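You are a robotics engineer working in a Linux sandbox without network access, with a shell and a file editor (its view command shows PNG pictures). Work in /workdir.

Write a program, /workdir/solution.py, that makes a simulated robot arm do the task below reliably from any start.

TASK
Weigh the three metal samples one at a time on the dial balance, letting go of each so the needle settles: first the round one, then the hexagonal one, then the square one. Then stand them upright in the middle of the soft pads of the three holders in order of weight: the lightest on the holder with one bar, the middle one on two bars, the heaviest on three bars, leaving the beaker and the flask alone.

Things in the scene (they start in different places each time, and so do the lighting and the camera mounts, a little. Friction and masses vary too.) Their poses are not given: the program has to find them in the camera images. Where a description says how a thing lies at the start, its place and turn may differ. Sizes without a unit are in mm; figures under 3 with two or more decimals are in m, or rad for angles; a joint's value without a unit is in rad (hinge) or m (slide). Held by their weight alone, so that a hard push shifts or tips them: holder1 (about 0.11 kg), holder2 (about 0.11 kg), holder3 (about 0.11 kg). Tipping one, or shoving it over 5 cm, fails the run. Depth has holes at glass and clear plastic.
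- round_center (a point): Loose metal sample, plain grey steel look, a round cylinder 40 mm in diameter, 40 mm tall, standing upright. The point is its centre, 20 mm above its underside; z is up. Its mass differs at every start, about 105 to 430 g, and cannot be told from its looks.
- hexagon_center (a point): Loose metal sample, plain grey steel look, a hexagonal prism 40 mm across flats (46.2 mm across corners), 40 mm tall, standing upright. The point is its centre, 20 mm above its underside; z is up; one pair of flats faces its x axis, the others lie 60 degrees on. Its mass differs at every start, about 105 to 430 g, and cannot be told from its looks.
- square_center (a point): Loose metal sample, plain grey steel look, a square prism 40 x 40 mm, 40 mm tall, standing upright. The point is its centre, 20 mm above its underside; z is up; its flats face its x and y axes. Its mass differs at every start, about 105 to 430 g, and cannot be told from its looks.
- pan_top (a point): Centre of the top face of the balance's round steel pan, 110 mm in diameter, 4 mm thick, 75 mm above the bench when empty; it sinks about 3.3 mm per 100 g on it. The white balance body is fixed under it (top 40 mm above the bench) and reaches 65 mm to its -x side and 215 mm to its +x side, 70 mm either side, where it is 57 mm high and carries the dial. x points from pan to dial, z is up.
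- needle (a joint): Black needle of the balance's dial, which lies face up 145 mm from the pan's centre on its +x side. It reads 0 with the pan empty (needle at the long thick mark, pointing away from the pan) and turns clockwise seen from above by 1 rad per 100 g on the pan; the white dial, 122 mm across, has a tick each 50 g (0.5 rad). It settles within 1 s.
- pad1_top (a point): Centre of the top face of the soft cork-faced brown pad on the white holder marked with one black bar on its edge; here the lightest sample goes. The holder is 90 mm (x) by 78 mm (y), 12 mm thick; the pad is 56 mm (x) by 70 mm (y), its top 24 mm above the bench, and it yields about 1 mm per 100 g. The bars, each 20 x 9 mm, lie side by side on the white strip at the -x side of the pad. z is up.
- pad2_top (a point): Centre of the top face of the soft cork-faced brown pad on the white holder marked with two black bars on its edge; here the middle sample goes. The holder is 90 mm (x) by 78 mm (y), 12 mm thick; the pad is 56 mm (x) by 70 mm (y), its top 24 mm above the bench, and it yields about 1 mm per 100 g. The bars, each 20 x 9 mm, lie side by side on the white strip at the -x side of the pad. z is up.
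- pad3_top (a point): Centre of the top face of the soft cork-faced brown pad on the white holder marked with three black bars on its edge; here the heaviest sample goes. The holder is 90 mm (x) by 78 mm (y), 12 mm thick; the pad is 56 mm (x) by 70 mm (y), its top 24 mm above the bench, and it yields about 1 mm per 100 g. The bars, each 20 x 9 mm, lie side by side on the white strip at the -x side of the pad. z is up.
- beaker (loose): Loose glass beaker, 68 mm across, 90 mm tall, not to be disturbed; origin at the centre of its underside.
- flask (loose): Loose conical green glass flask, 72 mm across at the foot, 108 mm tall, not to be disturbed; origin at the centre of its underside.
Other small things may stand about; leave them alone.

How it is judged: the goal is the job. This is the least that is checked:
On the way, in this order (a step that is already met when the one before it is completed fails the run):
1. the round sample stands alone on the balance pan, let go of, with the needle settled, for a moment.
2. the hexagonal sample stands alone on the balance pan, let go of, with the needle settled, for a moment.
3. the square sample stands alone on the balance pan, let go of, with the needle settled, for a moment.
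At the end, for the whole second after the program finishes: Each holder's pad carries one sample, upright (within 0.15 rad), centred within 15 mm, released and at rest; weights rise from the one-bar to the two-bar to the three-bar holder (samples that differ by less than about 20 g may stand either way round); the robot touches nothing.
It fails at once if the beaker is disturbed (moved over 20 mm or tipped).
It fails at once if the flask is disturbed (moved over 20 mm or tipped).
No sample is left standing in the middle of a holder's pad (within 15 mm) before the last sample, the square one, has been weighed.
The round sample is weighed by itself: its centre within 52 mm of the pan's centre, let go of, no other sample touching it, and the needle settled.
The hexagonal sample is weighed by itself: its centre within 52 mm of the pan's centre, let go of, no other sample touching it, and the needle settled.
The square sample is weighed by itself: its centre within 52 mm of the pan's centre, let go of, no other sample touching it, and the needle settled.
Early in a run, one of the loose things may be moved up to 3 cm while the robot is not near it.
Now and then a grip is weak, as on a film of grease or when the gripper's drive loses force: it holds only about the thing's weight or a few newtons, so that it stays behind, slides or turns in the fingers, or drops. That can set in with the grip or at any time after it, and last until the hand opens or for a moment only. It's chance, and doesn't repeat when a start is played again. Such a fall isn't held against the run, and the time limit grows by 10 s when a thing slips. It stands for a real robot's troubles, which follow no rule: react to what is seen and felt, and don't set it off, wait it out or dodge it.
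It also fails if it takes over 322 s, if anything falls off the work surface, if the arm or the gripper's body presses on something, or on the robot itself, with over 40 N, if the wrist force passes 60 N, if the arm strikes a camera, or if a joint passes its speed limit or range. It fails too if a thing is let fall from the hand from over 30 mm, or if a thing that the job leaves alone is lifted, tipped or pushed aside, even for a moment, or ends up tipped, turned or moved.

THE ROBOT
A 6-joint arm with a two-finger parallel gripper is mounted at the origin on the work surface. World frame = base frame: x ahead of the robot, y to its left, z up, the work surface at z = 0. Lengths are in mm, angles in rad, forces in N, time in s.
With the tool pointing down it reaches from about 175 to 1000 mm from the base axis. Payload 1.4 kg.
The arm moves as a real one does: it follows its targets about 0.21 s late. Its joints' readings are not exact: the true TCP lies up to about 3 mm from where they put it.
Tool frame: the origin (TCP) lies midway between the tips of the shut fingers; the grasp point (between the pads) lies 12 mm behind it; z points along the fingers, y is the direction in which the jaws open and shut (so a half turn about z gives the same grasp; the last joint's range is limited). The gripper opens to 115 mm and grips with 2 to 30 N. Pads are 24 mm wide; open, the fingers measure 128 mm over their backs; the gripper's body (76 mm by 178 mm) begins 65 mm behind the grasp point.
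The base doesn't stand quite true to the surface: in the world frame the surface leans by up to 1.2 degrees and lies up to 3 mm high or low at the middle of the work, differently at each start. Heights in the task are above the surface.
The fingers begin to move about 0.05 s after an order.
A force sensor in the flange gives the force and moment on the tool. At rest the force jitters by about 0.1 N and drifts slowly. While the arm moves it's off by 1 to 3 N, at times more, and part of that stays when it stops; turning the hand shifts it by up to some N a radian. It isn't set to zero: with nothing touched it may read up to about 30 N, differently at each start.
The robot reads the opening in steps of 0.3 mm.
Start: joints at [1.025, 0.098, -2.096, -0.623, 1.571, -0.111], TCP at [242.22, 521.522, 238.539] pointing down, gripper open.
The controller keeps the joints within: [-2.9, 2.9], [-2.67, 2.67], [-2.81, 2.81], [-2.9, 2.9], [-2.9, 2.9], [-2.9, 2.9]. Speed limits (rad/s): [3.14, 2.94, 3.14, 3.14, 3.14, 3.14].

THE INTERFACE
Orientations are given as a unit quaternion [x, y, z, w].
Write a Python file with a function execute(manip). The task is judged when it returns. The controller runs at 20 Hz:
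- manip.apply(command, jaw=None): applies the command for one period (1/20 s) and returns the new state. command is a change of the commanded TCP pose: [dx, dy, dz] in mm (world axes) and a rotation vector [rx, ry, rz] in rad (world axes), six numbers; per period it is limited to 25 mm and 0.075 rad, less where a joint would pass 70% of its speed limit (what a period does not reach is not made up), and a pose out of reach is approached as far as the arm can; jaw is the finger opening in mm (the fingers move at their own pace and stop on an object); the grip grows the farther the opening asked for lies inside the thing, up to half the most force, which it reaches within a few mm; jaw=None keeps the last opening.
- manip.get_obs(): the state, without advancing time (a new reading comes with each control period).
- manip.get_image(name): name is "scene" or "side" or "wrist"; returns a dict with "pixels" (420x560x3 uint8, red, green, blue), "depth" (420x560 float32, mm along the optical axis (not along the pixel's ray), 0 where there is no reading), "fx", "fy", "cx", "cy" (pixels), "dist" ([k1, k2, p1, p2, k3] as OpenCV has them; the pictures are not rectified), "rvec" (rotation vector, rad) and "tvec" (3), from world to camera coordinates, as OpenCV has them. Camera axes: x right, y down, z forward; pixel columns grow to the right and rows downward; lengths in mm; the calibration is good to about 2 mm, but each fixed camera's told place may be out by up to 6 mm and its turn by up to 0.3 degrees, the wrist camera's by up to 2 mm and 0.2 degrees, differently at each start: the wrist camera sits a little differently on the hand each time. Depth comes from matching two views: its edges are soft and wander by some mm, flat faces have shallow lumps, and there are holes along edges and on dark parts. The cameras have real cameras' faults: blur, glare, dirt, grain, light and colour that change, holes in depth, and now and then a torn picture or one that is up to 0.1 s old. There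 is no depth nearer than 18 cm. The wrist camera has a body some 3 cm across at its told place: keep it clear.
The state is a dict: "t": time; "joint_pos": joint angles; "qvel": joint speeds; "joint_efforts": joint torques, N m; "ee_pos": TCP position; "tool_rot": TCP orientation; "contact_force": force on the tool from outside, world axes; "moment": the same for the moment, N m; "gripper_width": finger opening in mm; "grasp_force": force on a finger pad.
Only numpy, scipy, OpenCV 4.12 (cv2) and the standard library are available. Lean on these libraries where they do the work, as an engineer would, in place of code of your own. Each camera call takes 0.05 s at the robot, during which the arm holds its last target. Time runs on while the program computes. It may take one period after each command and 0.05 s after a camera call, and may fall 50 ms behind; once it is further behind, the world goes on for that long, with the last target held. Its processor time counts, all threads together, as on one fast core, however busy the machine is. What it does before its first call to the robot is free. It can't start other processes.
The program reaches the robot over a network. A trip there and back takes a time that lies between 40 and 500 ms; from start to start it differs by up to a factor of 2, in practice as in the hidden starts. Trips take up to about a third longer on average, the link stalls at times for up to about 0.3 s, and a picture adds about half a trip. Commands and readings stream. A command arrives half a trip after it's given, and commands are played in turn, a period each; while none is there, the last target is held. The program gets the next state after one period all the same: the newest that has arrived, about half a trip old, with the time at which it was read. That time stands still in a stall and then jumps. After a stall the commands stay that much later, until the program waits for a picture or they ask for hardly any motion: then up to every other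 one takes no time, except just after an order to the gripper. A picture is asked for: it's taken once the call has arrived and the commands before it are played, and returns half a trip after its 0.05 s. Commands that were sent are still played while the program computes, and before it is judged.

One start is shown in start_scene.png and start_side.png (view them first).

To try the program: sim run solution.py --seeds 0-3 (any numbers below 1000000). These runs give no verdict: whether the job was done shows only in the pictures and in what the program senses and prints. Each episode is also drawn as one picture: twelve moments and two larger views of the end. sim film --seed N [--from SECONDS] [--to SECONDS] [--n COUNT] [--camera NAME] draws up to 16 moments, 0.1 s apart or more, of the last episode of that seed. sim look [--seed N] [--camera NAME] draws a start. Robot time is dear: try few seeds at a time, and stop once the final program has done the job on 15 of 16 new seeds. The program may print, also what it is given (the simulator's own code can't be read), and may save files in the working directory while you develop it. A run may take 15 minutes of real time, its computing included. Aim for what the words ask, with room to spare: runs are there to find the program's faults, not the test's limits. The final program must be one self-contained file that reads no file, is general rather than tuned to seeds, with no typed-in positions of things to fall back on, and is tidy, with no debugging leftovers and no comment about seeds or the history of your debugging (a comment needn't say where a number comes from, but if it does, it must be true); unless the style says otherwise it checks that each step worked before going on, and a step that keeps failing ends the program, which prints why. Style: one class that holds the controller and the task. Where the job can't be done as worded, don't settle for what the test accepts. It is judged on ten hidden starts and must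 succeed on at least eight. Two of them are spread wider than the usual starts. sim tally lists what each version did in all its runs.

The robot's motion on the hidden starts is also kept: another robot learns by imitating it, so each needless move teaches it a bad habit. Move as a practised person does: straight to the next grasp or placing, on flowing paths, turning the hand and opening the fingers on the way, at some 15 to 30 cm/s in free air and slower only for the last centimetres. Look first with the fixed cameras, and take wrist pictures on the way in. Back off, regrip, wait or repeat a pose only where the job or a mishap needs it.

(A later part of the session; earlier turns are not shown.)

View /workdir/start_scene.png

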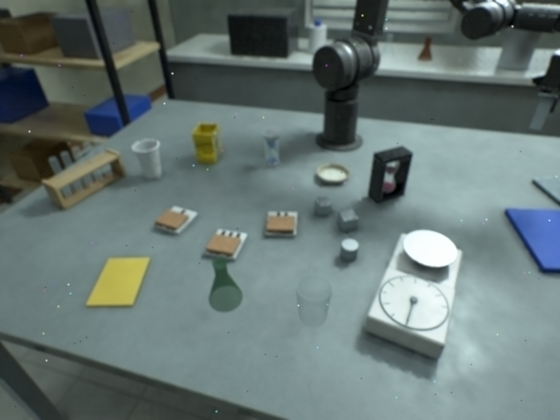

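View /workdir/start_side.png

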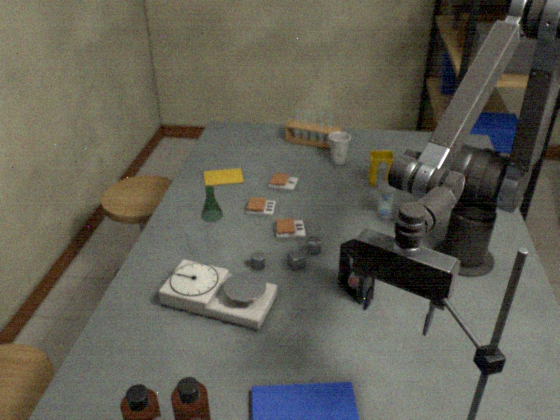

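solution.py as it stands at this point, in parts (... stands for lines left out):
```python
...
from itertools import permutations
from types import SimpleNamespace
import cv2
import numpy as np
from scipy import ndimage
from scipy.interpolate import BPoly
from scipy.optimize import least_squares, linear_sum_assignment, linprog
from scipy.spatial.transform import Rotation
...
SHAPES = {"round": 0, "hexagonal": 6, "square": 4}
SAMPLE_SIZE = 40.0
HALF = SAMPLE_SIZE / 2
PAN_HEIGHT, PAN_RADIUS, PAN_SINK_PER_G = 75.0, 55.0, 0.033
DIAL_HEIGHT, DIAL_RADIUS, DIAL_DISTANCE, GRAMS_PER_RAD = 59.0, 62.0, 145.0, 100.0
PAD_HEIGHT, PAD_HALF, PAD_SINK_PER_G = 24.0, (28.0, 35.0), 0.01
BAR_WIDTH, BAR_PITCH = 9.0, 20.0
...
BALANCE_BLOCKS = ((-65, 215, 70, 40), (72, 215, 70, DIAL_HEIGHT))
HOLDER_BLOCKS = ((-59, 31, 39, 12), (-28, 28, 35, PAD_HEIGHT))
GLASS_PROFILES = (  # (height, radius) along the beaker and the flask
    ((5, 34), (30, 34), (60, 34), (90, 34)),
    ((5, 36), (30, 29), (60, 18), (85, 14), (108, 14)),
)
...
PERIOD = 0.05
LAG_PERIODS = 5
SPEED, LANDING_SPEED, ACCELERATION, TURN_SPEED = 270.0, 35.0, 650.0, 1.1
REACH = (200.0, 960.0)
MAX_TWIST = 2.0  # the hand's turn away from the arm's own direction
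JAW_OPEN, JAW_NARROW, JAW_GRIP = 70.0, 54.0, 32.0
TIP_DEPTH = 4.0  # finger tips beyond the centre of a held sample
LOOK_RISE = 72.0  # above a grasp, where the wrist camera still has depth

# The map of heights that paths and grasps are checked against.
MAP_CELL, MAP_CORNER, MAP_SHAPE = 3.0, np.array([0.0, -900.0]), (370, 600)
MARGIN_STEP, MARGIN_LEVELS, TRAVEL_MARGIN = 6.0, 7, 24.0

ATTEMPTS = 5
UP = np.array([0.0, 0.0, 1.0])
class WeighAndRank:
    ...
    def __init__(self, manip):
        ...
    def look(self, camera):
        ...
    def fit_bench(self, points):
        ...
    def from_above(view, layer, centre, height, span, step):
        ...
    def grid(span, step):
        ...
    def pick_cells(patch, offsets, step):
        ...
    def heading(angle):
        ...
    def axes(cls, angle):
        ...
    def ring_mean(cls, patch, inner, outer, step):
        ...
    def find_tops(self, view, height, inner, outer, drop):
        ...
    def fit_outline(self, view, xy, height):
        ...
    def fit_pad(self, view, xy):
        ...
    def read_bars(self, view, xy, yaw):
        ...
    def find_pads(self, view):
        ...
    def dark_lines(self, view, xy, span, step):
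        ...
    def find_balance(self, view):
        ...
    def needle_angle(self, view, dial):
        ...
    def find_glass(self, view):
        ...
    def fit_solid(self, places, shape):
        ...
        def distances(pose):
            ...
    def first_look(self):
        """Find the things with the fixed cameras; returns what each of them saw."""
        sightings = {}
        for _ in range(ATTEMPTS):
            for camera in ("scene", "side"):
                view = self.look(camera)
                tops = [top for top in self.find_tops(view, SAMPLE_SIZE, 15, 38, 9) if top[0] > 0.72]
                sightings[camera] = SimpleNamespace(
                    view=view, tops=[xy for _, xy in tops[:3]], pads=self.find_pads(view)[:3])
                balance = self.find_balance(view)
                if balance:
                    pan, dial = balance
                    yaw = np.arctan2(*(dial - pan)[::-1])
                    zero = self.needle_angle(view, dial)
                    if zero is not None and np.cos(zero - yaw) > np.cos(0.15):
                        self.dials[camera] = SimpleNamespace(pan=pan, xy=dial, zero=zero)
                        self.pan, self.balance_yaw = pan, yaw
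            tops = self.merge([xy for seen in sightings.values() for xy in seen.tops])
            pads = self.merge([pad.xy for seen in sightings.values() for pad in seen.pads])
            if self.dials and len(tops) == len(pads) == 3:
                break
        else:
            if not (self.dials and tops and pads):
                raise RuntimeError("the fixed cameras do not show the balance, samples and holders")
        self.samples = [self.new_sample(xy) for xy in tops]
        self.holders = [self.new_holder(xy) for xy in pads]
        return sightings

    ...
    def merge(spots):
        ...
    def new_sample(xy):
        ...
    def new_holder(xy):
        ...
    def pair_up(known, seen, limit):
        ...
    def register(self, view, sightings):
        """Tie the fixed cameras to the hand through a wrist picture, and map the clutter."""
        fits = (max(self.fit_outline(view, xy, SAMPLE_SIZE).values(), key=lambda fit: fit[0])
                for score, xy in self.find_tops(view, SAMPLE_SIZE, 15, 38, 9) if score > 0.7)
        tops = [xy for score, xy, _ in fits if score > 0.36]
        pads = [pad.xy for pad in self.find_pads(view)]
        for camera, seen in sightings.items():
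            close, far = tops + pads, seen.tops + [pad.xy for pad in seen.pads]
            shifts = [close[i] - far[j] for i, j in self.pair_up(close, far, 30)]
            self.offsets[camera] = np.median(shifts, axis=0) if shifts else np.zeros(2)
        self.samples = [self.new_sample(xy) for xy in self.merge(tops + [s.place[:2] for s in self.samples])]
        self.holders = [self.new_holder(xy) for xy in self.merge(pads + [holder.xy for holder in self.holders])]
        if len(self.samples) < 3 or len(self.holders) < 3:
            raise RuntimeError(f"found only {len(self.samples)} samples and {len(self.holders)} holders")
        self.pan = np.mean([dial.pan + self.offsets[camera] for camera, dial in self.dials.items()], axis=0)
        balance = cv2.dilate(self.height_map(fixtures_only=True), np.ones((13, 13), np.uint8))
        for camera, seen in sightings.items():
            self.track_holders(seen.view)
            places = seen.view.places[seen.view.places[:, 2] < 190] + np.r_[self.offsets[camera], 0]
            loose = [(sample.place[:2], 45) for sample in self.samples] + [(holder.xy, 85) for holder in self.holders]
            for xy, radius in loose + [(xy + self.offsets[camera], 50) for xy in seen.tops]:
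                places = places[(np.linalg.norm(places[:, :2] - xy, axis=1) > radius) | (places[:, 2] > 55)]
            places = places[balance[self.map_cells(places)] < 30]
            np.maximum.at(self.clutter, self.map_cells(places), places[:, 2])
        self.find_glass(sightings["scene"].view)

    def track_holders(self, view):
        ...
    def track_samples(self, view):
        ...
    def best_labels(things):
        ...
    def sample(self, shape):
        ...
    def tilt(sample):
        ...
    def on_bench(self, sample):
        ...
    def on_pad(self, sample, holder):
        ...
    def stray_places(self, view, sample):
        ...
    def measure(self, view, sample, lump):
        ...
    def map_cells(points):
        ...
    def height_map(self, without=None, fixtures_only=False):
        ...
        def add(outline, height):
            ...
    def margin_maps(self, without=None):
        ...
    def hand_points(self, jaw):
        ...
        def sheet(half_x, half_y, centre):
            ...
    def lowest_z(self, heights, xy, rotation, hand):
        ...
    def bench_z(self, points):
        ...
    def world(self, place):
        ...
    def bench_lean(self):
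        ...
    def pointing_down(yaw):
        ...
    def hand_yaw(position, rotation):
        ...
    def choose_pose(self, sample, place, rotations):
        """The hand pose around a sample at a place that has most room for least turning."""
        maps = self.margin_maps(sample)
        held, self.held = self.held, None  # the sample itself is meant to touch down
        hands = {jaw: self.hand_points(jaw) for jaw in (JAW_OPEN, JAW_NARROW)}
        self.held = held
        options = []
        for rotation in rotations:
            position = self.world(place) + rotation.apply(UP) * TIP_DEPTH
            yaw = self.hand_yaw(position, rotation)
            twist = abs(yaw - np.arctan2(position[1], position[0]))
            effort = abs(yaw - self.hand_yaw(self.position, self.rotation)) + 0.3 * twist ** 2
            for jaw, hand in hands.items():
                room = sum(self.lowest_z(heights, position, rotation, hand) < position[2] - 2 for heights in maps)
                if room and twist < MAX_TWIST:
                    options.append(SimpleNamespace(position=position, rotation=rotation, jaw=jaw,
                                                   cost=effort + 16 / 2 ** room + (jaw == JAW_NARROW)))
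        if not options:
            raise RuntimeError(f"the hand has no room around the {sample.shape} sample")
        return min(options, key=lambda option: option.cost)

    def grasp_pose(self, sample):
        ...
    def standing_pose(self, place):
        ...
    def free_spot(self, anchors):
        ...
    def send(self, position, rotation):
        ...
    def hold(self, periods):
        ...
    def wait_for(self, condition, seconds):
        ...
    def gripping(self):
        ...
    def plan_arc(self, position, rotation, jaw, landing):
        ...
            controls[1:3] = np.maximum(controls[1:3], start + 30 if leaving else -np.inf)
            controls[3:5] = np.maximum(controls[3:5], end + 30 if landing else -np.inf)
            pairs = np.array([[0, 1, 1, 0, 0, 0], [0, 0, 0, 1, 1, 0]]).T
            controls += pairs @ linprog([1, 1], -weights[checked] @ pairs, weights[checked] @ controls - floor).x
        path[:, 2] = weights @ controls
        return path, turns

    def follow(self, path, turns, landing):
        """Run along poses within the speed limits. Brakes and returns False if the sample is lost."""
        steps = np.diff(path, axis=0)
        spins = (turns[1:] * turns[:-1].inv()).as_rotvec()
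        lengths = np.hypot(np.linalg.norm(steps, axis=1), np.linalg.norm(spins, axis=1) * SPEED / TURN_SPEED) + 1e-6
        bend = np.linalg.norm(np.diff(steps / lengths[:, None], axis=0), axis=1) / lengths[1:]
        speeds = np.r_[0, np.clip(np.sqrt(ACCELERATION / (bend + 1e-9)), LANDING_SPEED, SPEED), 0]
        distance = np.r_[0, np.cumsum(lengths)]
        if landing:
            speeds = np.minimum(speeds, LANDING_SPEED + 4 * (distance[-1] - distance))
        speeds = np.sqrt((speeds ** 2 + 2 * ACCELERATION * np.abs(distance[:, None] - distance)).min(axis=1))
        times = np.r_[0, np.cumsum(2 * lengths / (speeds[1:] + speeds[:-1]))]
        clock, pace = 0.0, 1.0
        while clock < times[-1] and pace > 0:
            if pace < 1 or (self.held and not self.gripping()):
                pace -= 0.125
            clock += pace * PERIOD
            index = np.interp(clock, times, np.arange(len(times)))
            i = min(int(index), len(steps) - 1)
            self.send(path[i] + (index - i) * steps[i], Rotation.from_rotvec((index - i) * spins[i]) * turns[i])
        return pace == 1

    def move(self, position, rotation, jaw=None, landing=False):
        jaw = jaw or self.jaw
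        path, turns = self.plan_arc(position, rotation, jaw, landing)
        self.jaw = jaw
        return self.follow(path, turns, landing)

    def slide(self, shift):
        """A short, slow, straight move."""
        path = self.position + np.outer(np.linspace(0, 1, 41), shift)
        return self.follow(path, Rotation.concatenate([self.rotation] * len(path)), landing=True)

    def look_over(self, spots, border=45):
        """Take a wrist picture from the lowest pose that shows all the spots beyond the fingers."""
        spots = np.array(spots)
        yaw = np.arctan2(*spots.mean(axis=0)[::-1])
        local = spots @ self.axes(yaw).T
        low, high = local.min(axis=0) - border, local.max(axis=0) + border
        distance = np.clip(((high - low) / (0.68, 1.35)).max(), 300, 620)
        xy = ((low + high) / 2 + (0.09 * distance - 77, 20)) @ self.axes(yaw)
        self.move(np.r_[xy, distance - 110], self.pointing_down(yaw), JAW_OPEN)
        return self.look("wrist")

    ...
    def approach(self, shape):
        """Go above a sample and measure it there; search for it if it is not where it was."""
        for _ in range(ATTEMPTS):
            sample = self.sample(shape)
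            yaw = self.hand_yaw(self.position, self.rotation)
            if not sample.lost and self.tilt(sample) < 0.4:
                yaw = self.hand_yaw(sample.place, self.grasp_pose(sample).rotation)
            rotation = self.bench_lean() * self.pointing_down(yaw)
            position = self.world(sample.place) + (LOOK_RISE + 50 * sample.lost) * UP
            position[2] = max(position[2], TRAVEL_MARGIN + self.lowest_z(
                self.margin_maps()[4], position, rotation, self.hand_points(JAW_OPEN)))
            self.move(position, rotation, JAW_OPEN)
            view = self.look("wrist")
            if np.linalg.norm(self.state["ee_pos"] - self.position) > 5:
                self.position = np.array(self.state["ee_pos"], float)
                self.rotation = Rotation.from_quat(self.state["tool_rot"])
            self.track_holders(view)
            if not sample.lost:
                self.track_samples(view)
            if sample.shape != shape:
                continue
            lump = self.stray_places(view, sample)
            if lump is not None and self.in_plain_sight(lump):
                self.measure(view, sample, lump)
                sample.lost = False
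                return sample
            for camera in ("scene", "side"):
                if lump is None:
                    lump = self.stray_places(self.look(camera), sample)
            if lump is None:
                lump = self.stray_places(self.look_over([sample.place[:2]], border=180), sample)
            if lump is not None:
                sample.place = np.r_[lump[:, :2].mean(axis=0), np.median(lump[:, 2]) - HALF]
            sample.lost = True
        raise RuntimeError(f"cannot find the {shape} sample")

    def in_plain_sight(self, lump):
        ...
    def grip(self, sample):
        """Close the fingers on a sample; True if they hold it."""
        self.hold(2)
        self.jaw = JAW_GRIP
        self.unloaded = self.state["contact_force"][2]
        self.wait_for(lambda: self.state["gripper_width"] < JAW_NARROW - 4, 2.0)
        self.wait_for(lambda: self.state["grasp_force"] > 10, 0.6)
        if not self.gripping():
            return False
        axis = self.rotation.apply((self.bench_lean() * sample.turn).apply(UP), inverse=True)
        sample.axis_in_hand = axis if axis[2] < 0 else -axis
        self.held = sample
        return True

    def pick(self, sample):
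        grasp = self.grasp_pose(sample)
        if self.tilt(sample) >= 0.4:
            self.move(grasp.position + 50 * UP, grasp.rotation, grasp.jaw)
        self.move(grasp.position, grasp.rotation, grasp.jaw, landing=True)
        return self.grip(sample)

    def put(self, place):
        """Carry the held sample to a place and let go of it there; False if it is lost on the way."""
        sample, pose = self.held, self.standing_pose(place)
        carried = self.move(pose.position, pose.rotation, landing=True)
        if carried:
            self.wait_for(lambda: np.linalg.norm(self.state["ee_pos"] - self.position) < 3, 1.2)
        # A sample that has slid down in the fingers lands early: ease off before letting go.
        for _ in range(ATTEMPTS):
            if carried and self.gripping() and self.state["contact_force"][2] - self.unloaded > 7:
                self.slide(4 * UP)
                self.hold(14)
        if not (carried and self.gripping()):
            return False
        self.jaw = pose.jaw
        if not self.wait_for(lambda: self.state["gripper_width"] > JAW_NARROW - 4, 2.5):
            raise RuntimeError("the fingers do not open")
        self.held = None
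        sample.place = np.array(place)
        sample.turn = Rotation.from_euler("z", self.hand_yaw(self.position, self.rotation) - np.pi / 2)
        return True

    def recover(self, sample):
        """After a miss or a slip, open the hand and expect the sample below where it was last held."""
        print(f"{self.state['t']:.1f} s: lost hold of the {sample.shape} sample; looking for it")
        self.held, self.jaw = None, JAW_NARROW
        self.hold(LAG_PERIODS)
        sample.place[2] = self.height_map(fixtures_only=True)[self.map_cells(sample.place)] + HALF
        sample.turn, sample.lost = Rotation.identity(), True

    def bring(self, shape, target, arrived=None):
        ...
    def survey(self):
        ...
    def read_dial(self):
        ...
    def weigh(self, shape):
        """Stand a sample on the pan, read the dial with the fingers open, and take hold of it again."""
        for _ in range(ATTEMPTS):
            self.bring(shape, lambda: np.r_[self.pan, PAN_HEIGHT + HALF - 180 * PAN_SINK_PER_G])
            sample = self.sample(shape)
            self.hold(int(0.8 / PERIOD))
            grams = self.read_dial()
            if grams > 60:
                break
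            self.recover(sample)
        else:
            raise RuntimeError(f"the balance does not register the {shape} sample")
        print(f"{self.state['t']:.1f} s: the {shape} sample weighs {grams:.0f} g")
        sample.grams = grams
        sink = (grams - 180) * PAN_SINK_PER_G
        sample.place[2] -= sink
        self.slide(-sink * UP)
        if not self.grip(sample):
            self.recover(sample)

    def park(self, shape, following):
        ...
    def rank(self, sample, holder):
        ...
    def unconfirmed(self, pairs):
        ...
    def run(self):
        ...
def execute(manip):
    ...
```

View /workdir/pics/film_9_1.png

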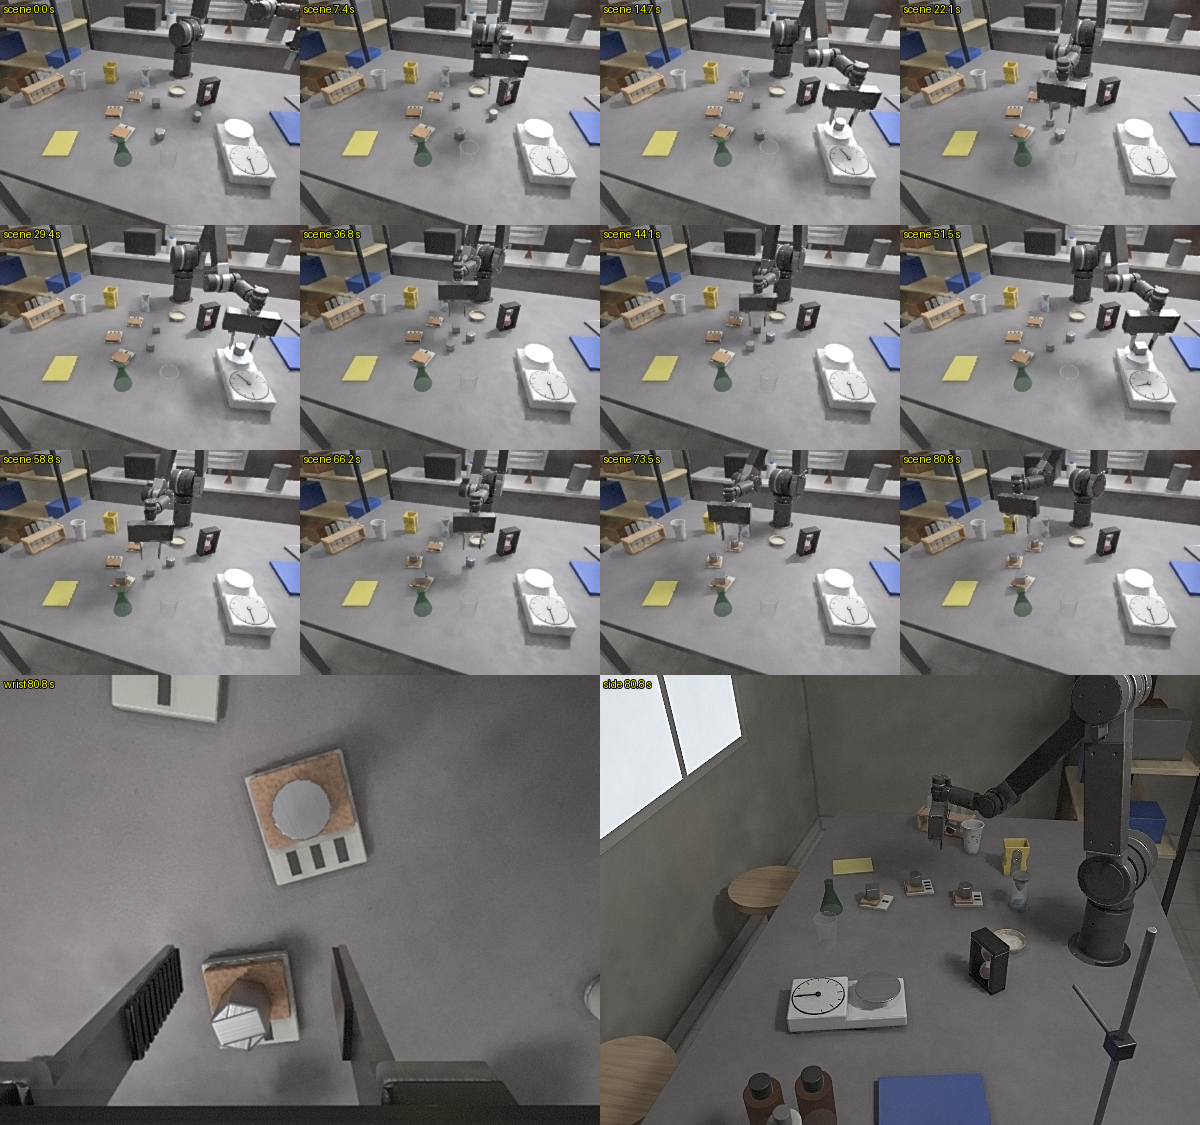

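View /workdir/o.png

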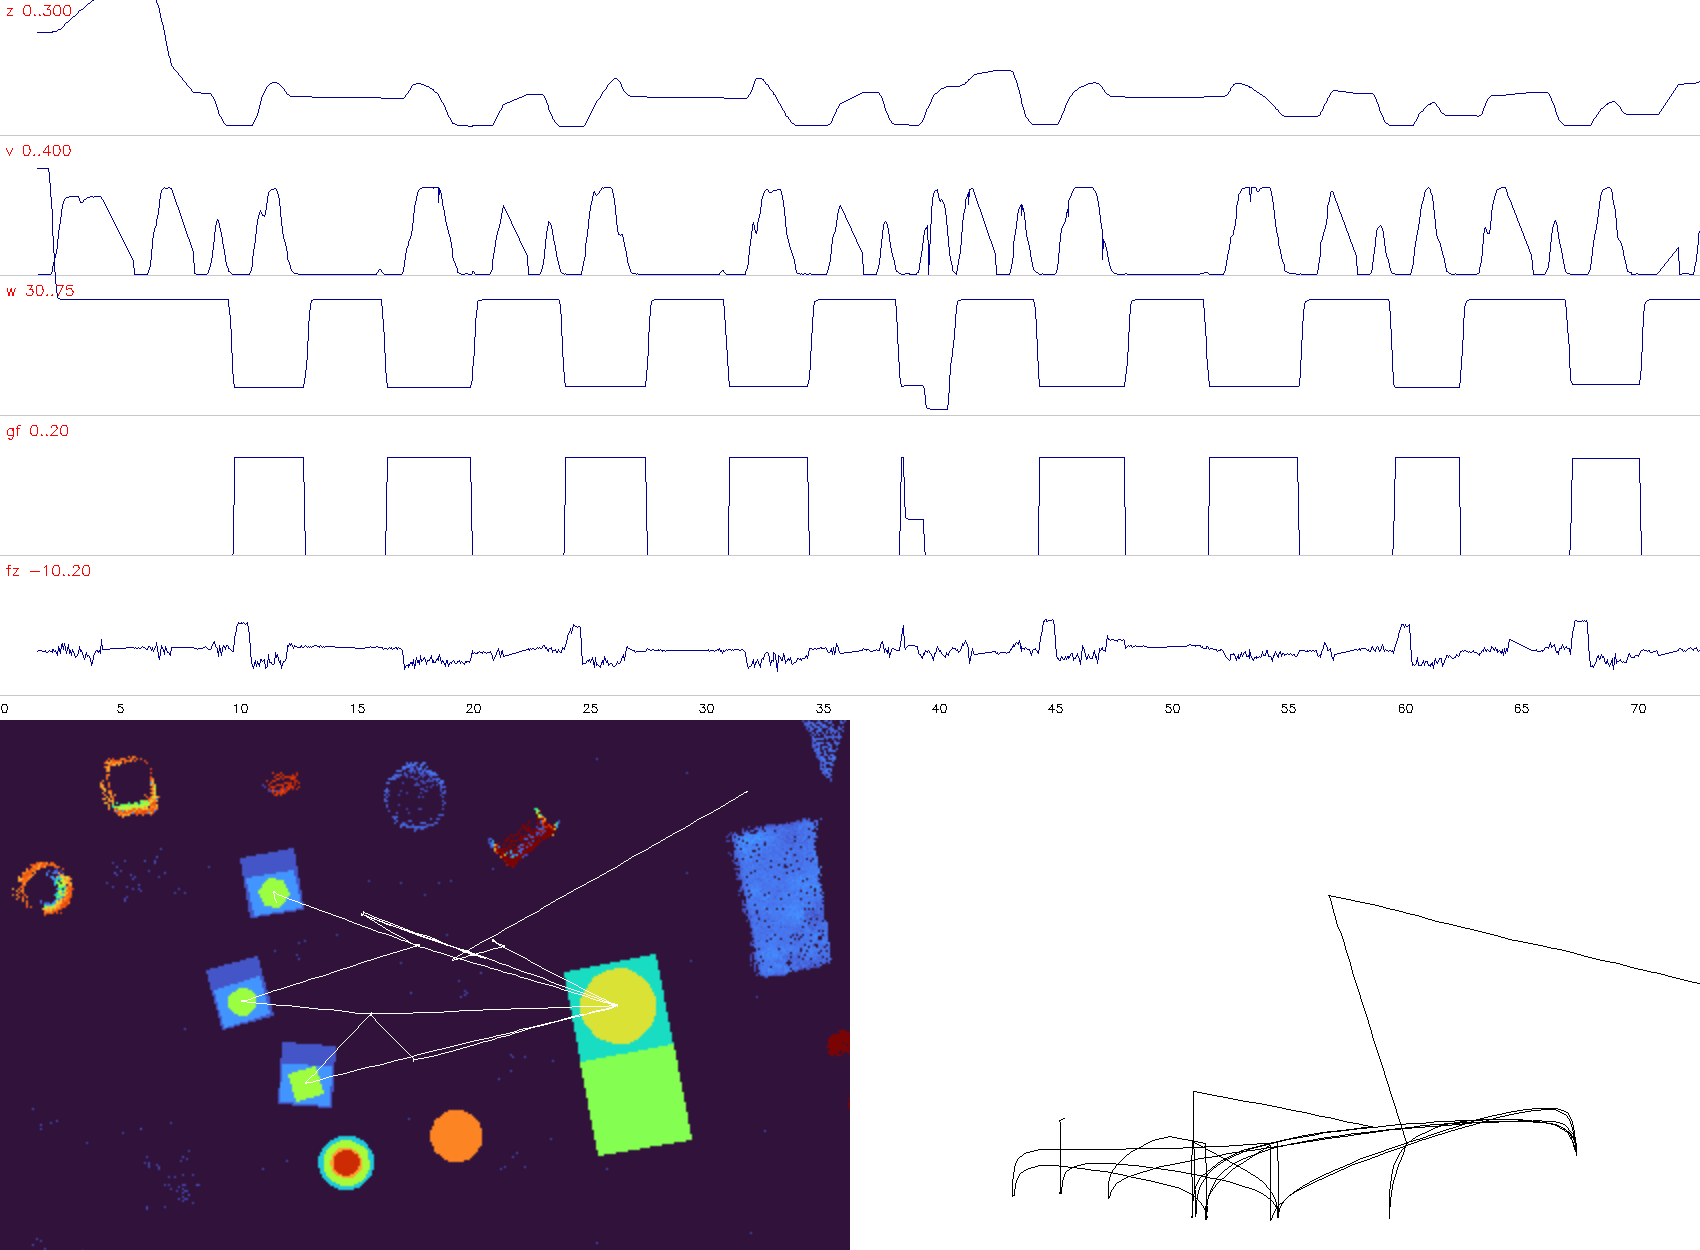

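```bash
cd /workdir; cat > ed.py <<'E'
def edit(*pairs):
    s=open('solution.py').read()
    for a,b in pairs:
        assert s.count(a)==1,(s.count(a),a)
        s=s.replace(a,b)
    open('solution.py','w').write(s)
E
python3 - <<'E'
from ed import edit
edit(("""            places = seen.view.places[seen.view.places[:, 2] < 190] + np.r_[self.offsets[camera], 0]
""","""            places = seen.view.places + np.r_[self.offsets[camera], 0]
            noise = 11 if camera == "scene" else 18
            places = places[(places[:, 2] > noise) & (places[:, 2] < 190)]  # below the arm
"""),
("""        yaw = np.arctan2(*spots.mean(axis=0)[::-1])
        local = spots @ self.axes(yaw).T
        low, high = local.min(axis=0) - border, local.max(axis=0) + border
        distance = np.clip(((high - low) / (0.68, 1.35)).max(), 300, 620)
        xy = ((low + high) / 2 + (0.09 * distance - 77, 20)) @ self.axes(yaw)
        self.move(np.r_[xy, distance - 110], self.pointing_down(yaw), JAW_OPEN)
""","""        options = []
        for twist in np.linspace(-0.6, 1.4, 11):
            yaw = np.arctan2(*spots.mean(axis=0)[::-1]) + twist
            local = spots @ self.axes(yaw).T
            low, high = local.min(axis=0) - border, local.max(axis=0) + border
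            distance = np.clip(((high - low) / CLEAR_VIEW).max(), 300, 620)
            eye = np.r_[((low + high) / 2 + (0.09 * distance, 0)) @ self.axes(yaw), SAMPLE_SIZE + distance]
            options.append((distance + 50 * abs(twist - 0.2), yaw, eye))
        _, yaw, eye = min(options)
        rotation = self.pointing_down(yaw)
        self.move(eye - rotation.apply(WRIST_CAMERA), rotation, JAW_OPEN)
"""),
("""LOOK_RISE = 72.0""","""WRIST_CAMERA = (77.0, 20.0, -150.0)  # in the tool frame
CLEAR_VIEW = (0.68, 1.35)  # length and width of its view beyond the fingers, per unit of distance
FIRM_GRIP = 10.0  # N
LOOK_RISE = 72.0"""),
("    def follow(self, path, turns, landing):","    def follow(self, path, turns, jaw, landing):"),
("""            clock += pace * PERIOD
""","""            clock += pace * PERIOD
            if jaw < self.jaw or clock > times[-1] / 2:  # open wider only when clear of the start
                self.jaw = jaw
"""),
("""        path, turns = self.plan_arc(position, rotation, jaw, landing)
        self.jaw = jaw
        return self.follow(path, turns, landing)
""","""        return self.follow(*self.plan_arc(position, rotation, jaw, landing), jaw, landing)
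"""),
("* len(path)), landing=True)","* len(path)), self.jaw, landing=True)"),
("""        \"\"\"Close the fingers on a sample; True if they hold it.\"\"\"
        self.hold(2)
        self.jaw = JAW_GRIP
        self.unloaded = self.state["contact_force"][2]
        self.wait_for(lambda: self.state["gripper_width"] < JAW_NARROW - 4, 2.0)
        self.wait_for(lambda: self.state["grasp_force"] > 10, 0.6)
        if not self.gripping():
            return False
""","""        \"\"\"Close the fingers on a sample, anew if the grip feels weak; True if they hold it.\"\"\"
        self.hold(3)
        self.unloaded = self.state["contact_force"][2]
        for _ in range(ATTEMPTS):
            self.jaw = JAW_GRIP
            self.wait_for(lambda: self.state["grasp_force"] > 1 or self.state["gripper_width"] < SAMPLE_SIZE + 1, 2.5)
            self.hold(3)
            if not self.gripping():
                return False
            if self.state["grasp_force"] > FIRM_GRIP:
                break
            print(f"{self.state['t']:.1f} s: weak grip on the {sample.shape} sample; gripping anew")
            self.let_go(JAW_NARROW)
        else:
            raise RuntimeError(f"the grip on the {sample.shape} sample stays weak")
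"""),
("""    def pick(self, sample):""","""    def let_go(self, jaw):
        self.held, self.jaw = None, jaw
        if not self.wait_for(lambda: self.state["gripper_width"] > JAW_NARROW - 4, 2.5):
            raise RuntimeError("the fingers do not open")

    def pick(self, sample):"""),
("""        self.jaw = pose.jaw
        if not self.wait_for(lambda: self.state["gripper_width"] > JAW_NARROW - 4, 2.5):
            raise RuntimeError("the fingers do not open")
        self.held = None
""","""        self.let_go(pose.jaw)
"""),
("self.held, self.jaw = None, JAW_NARROW\n","self.held, self.jaw = None, max(JAW_NARROW, self.state[\"gripper_width\"] + 8)\n"),
("""            self.hold(int(0.8 / PERIOD))
            grams = self.read_dial()
            if grams > 60:
                break
            self.recover(sample)
        else:
            raise RuntimeError(f"the balance does not register the {shape} sample")
        print(f"{self.state['t']:.1f} s: the {shape} sample weighs {grams:.0f} g")
        sample.grams = grams
        sink = (grams - 180) * PAN_SINK_PER_G
        sample.place[2] -= sink
        self.slide(-sink * UP)
        if not self.grip(sample):
            self.recover(sample)
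""","""            self.hold(round(0.6 / PERIOD))
            grams = self.read_dial()
            if grams > 60:
                sample.place = on_pan(grams)
                self.slide(self.world(sample.place) - TIP_DEPTH * UP - self.position)
                if self.grip(sample) and self.state["gripper_width"] < SAMPLE_SIZE + 3:
                    print(f"{self.state['t']:.1f} s: the {shape} sample weighs {grams:.0f} g")
                    sample.grams = grams
                    return
            self.recover(sample)
        raise RuntimeError(f"the {shape} sample does not stay standing on the pan")
"""),
("""        for _ in range(ATTEMPTS):
            self.bring(shape, lambda: np.r_[self.pan, PAN_HEIGHT + HALF - 180 * PAN_SINK_PER_G])
""","""        def on_pan(grams=180):
            return np.r_[self.pan, PAN_HEIGHT + HALF - grams * PAN_SINK_PER_G]

        for _ in range(ATTEMPTS):
            self.bring(shape, on_pan)
"""))
E
cat > drop_tail.py <<'E'
_B=_D
class _D(_B):
    n=0;cnt=None
    def put(s,place):
        s.n+=1
        key=(s.held.shape,s.held.grams is None)
        if key in DROPS and s.held.axis_in_hand[2]<-.99: s.cnt=DROPS.pop(key)
        return super().put(place)
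    def send(s,p,r):
        j=s.jaw
        if s.cnt is not None:
            s.cnt-=1
            if -4<=s.cnt<0: s.jaw=47
            if s.cnt<-4: s.cnt=None;s.p('FORCED DROP at',p)
        super().send(p,r);s.jaw=j
AUDIT=True
E
(cat solution.py dbg_tail.py drop_tail.py; echo "DROPS={('round',True):12,('hexagonal',False):19,('square',False):30}") > dbg.py; time sim run dbg.py --seeds 2-4
```

```text
seed 2: stopped at 50.38 s: the arm or the gripper's body pressed on something with over 40 N (arm wrist1 on hourglass_sand_timer_near1_c3) (50.38 s, 1.38 s of it while the program computed)
  peaks (forces smoothed over 0.04 s; joint_speed as a share of its limit): {'wrist_N': 8.23, 'joint_speed': 0.46}
  printed:
      [5.5] survey [('square', array([536.,  93.]), array([0.37, 0.37, 0.68])), ('hexagonal', array([696.,  10.]), array([0.51, 0.66, 0.37])), ('round', array([516., -56.]), array([0.54, 0.35, 0.27]))] lead 0.33 5.53 ['scene', 'side'] [ 713.   95.  818. -140.]
      [8.1] measure round [516.92 -54.79  19.67] tilt 0.00
      [11.0] FORCED DROP at [530.4   70.88  98.61]
    12.2 s: lost hold of the round sample; looking for it
      [16.4] measure round [538.16  -3.39  19.67] tilt 0.00
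      [24.6] dial [271, 271]
    25.9 s: the round sample weighs 271 g
      [29.4] tight [695.59  10.16  20.33] 8.6 70.0
      [31.6] measure hexagonal [696.62  13.26  19.7 ] tilt 0.00
      [31.6] tight [696.64  13.29  20.06] 8.5 70.0
      [39.7] dial [296, 299]
    41.1 s: the hexagonal sample weighs 298 g
      [42.2] FORCED DROP at [513.23 102.03 104.92]
    43.4 s: lost hold of the hexagonal sample; looking for it
      [47.7] measure hexagonal [467.81 164.12  19.84] tilt 1.57
      [47.7] tight [470.28 162.77  21.65] 6.2 54.0
seed 3: ran (36.59 s, 1.52 s of it while the program computed)
  peaks (forces smoothed over 0.04 s; joint_speed as a share of its limit): {'wrist_N': 6.23, 'joint_speed': 0.29}
  printed:
      [5.7] survey [('square', array([508.,  45.]), array([0.34, 0.36, 0.68])), ('hexagonal', array([448.,  -8.]), array([0.48, 0.6 , 0.35])), ('round', array([705., -58.]), array([0.48, 0.37, 0.26]))] lead 0.23 5.35 ['scene', 'side'] [ 716.   56.  786. -134.]
      [10.5] measure round [686.91 -57.51  19.91] tilt 0.00
      [14.4] FORCED DROP at [662.22  -4.36 142.24]
    15.6 s: lost hold of the round sample; looking for it
      [18.3] measure round [679.56 -51.38  19.97] tilt 0.00
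      [35.0] dial [340, 351, 340, 349, 340, 349, 340, 349, 340, 350]
    Traceback (most recent call last):
      File "/workdir/dbg.py", line 1019, in execute
        w.run();print('T',w.state['t'],'pics',len(r.ims))
        ~~~~~^^
      File "/workdir/dbg.py", line 946, in run
        self.weigh(shape)
        ~~~~~~~~~~^^^^^^^
      File "/workdir/dbg.py", line 913, in weigh
        grams = self.read_dial()
      File "/workdir/dbg.py", line 1004, in read_dial
        try: return super().read_dial()
                    ~~~~~~~~~~~~~~~~~^^
      File "/workdir/dbg.py", line 902, in read_dial
        raise RuntimeError("cannot get a steady reading of the dial")
    RuntimeError: cannot get a steady reading of the dial
    
    id 257201
seed 4: stopped at 44.49 s: the force at the wrist passed 60 N (44.49 s, 1.42 s of it while the program computed)
  peaks (forces smoothed over 0.04 s; joint_speed as a share of its limit): {'wrist_N': 61.05, 'joint_speed': 0.34}
  printed:
      [5.1] survey [('hexagonal', array([710., -64.]), array([0.51, 0.64, 0.36])), ('square', array([488.,  24.]), array([0.33, 0.35, 0.59])), ('round', array([605., 142.]), array([0.64, 0.41, 0.31]))] lead 0.35 5.18 ['scene', 'side'] [739. 106. 814. -84.]
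      [9.4] measure round [598.29 160.41  19.97] tilt 0.00
      [13.5] FORCED DROP at [598.4  224.16 117.22]
    14.3 s: lost hold of the round sample; looking for it
      [17.9] measure round [604.11 156.95  19.96] tilt 0.00
      [18.6] tight [604.06 156.92  16.46] 2.7 70.0
      [25.8] dial [322, 327]
    27.1 s: the round sample weighs 325 g
      [32.3] measure hexagonal [712.75 -63.19  19.95] tilt 0.00
      [40.9] dial [257, 261]
    42.0 s: the hexagonal sample weighs 259 g
      [43.2] FORCED DROP at [570.24 154.78  92.34]
    44.2 s: lost hold of the hexagonal sample; looking for it
seed 2 drawn, picture: /workdir/pics/film_12_2.png
seed 3 drawn, picture: /workdir/pics/film_12_3.png
seed 4 drawn, picture: /workdir/pics/film_12_4.png
3 run

real	0m43.884s
user	0m0.030s
sys	0m0.007s
```

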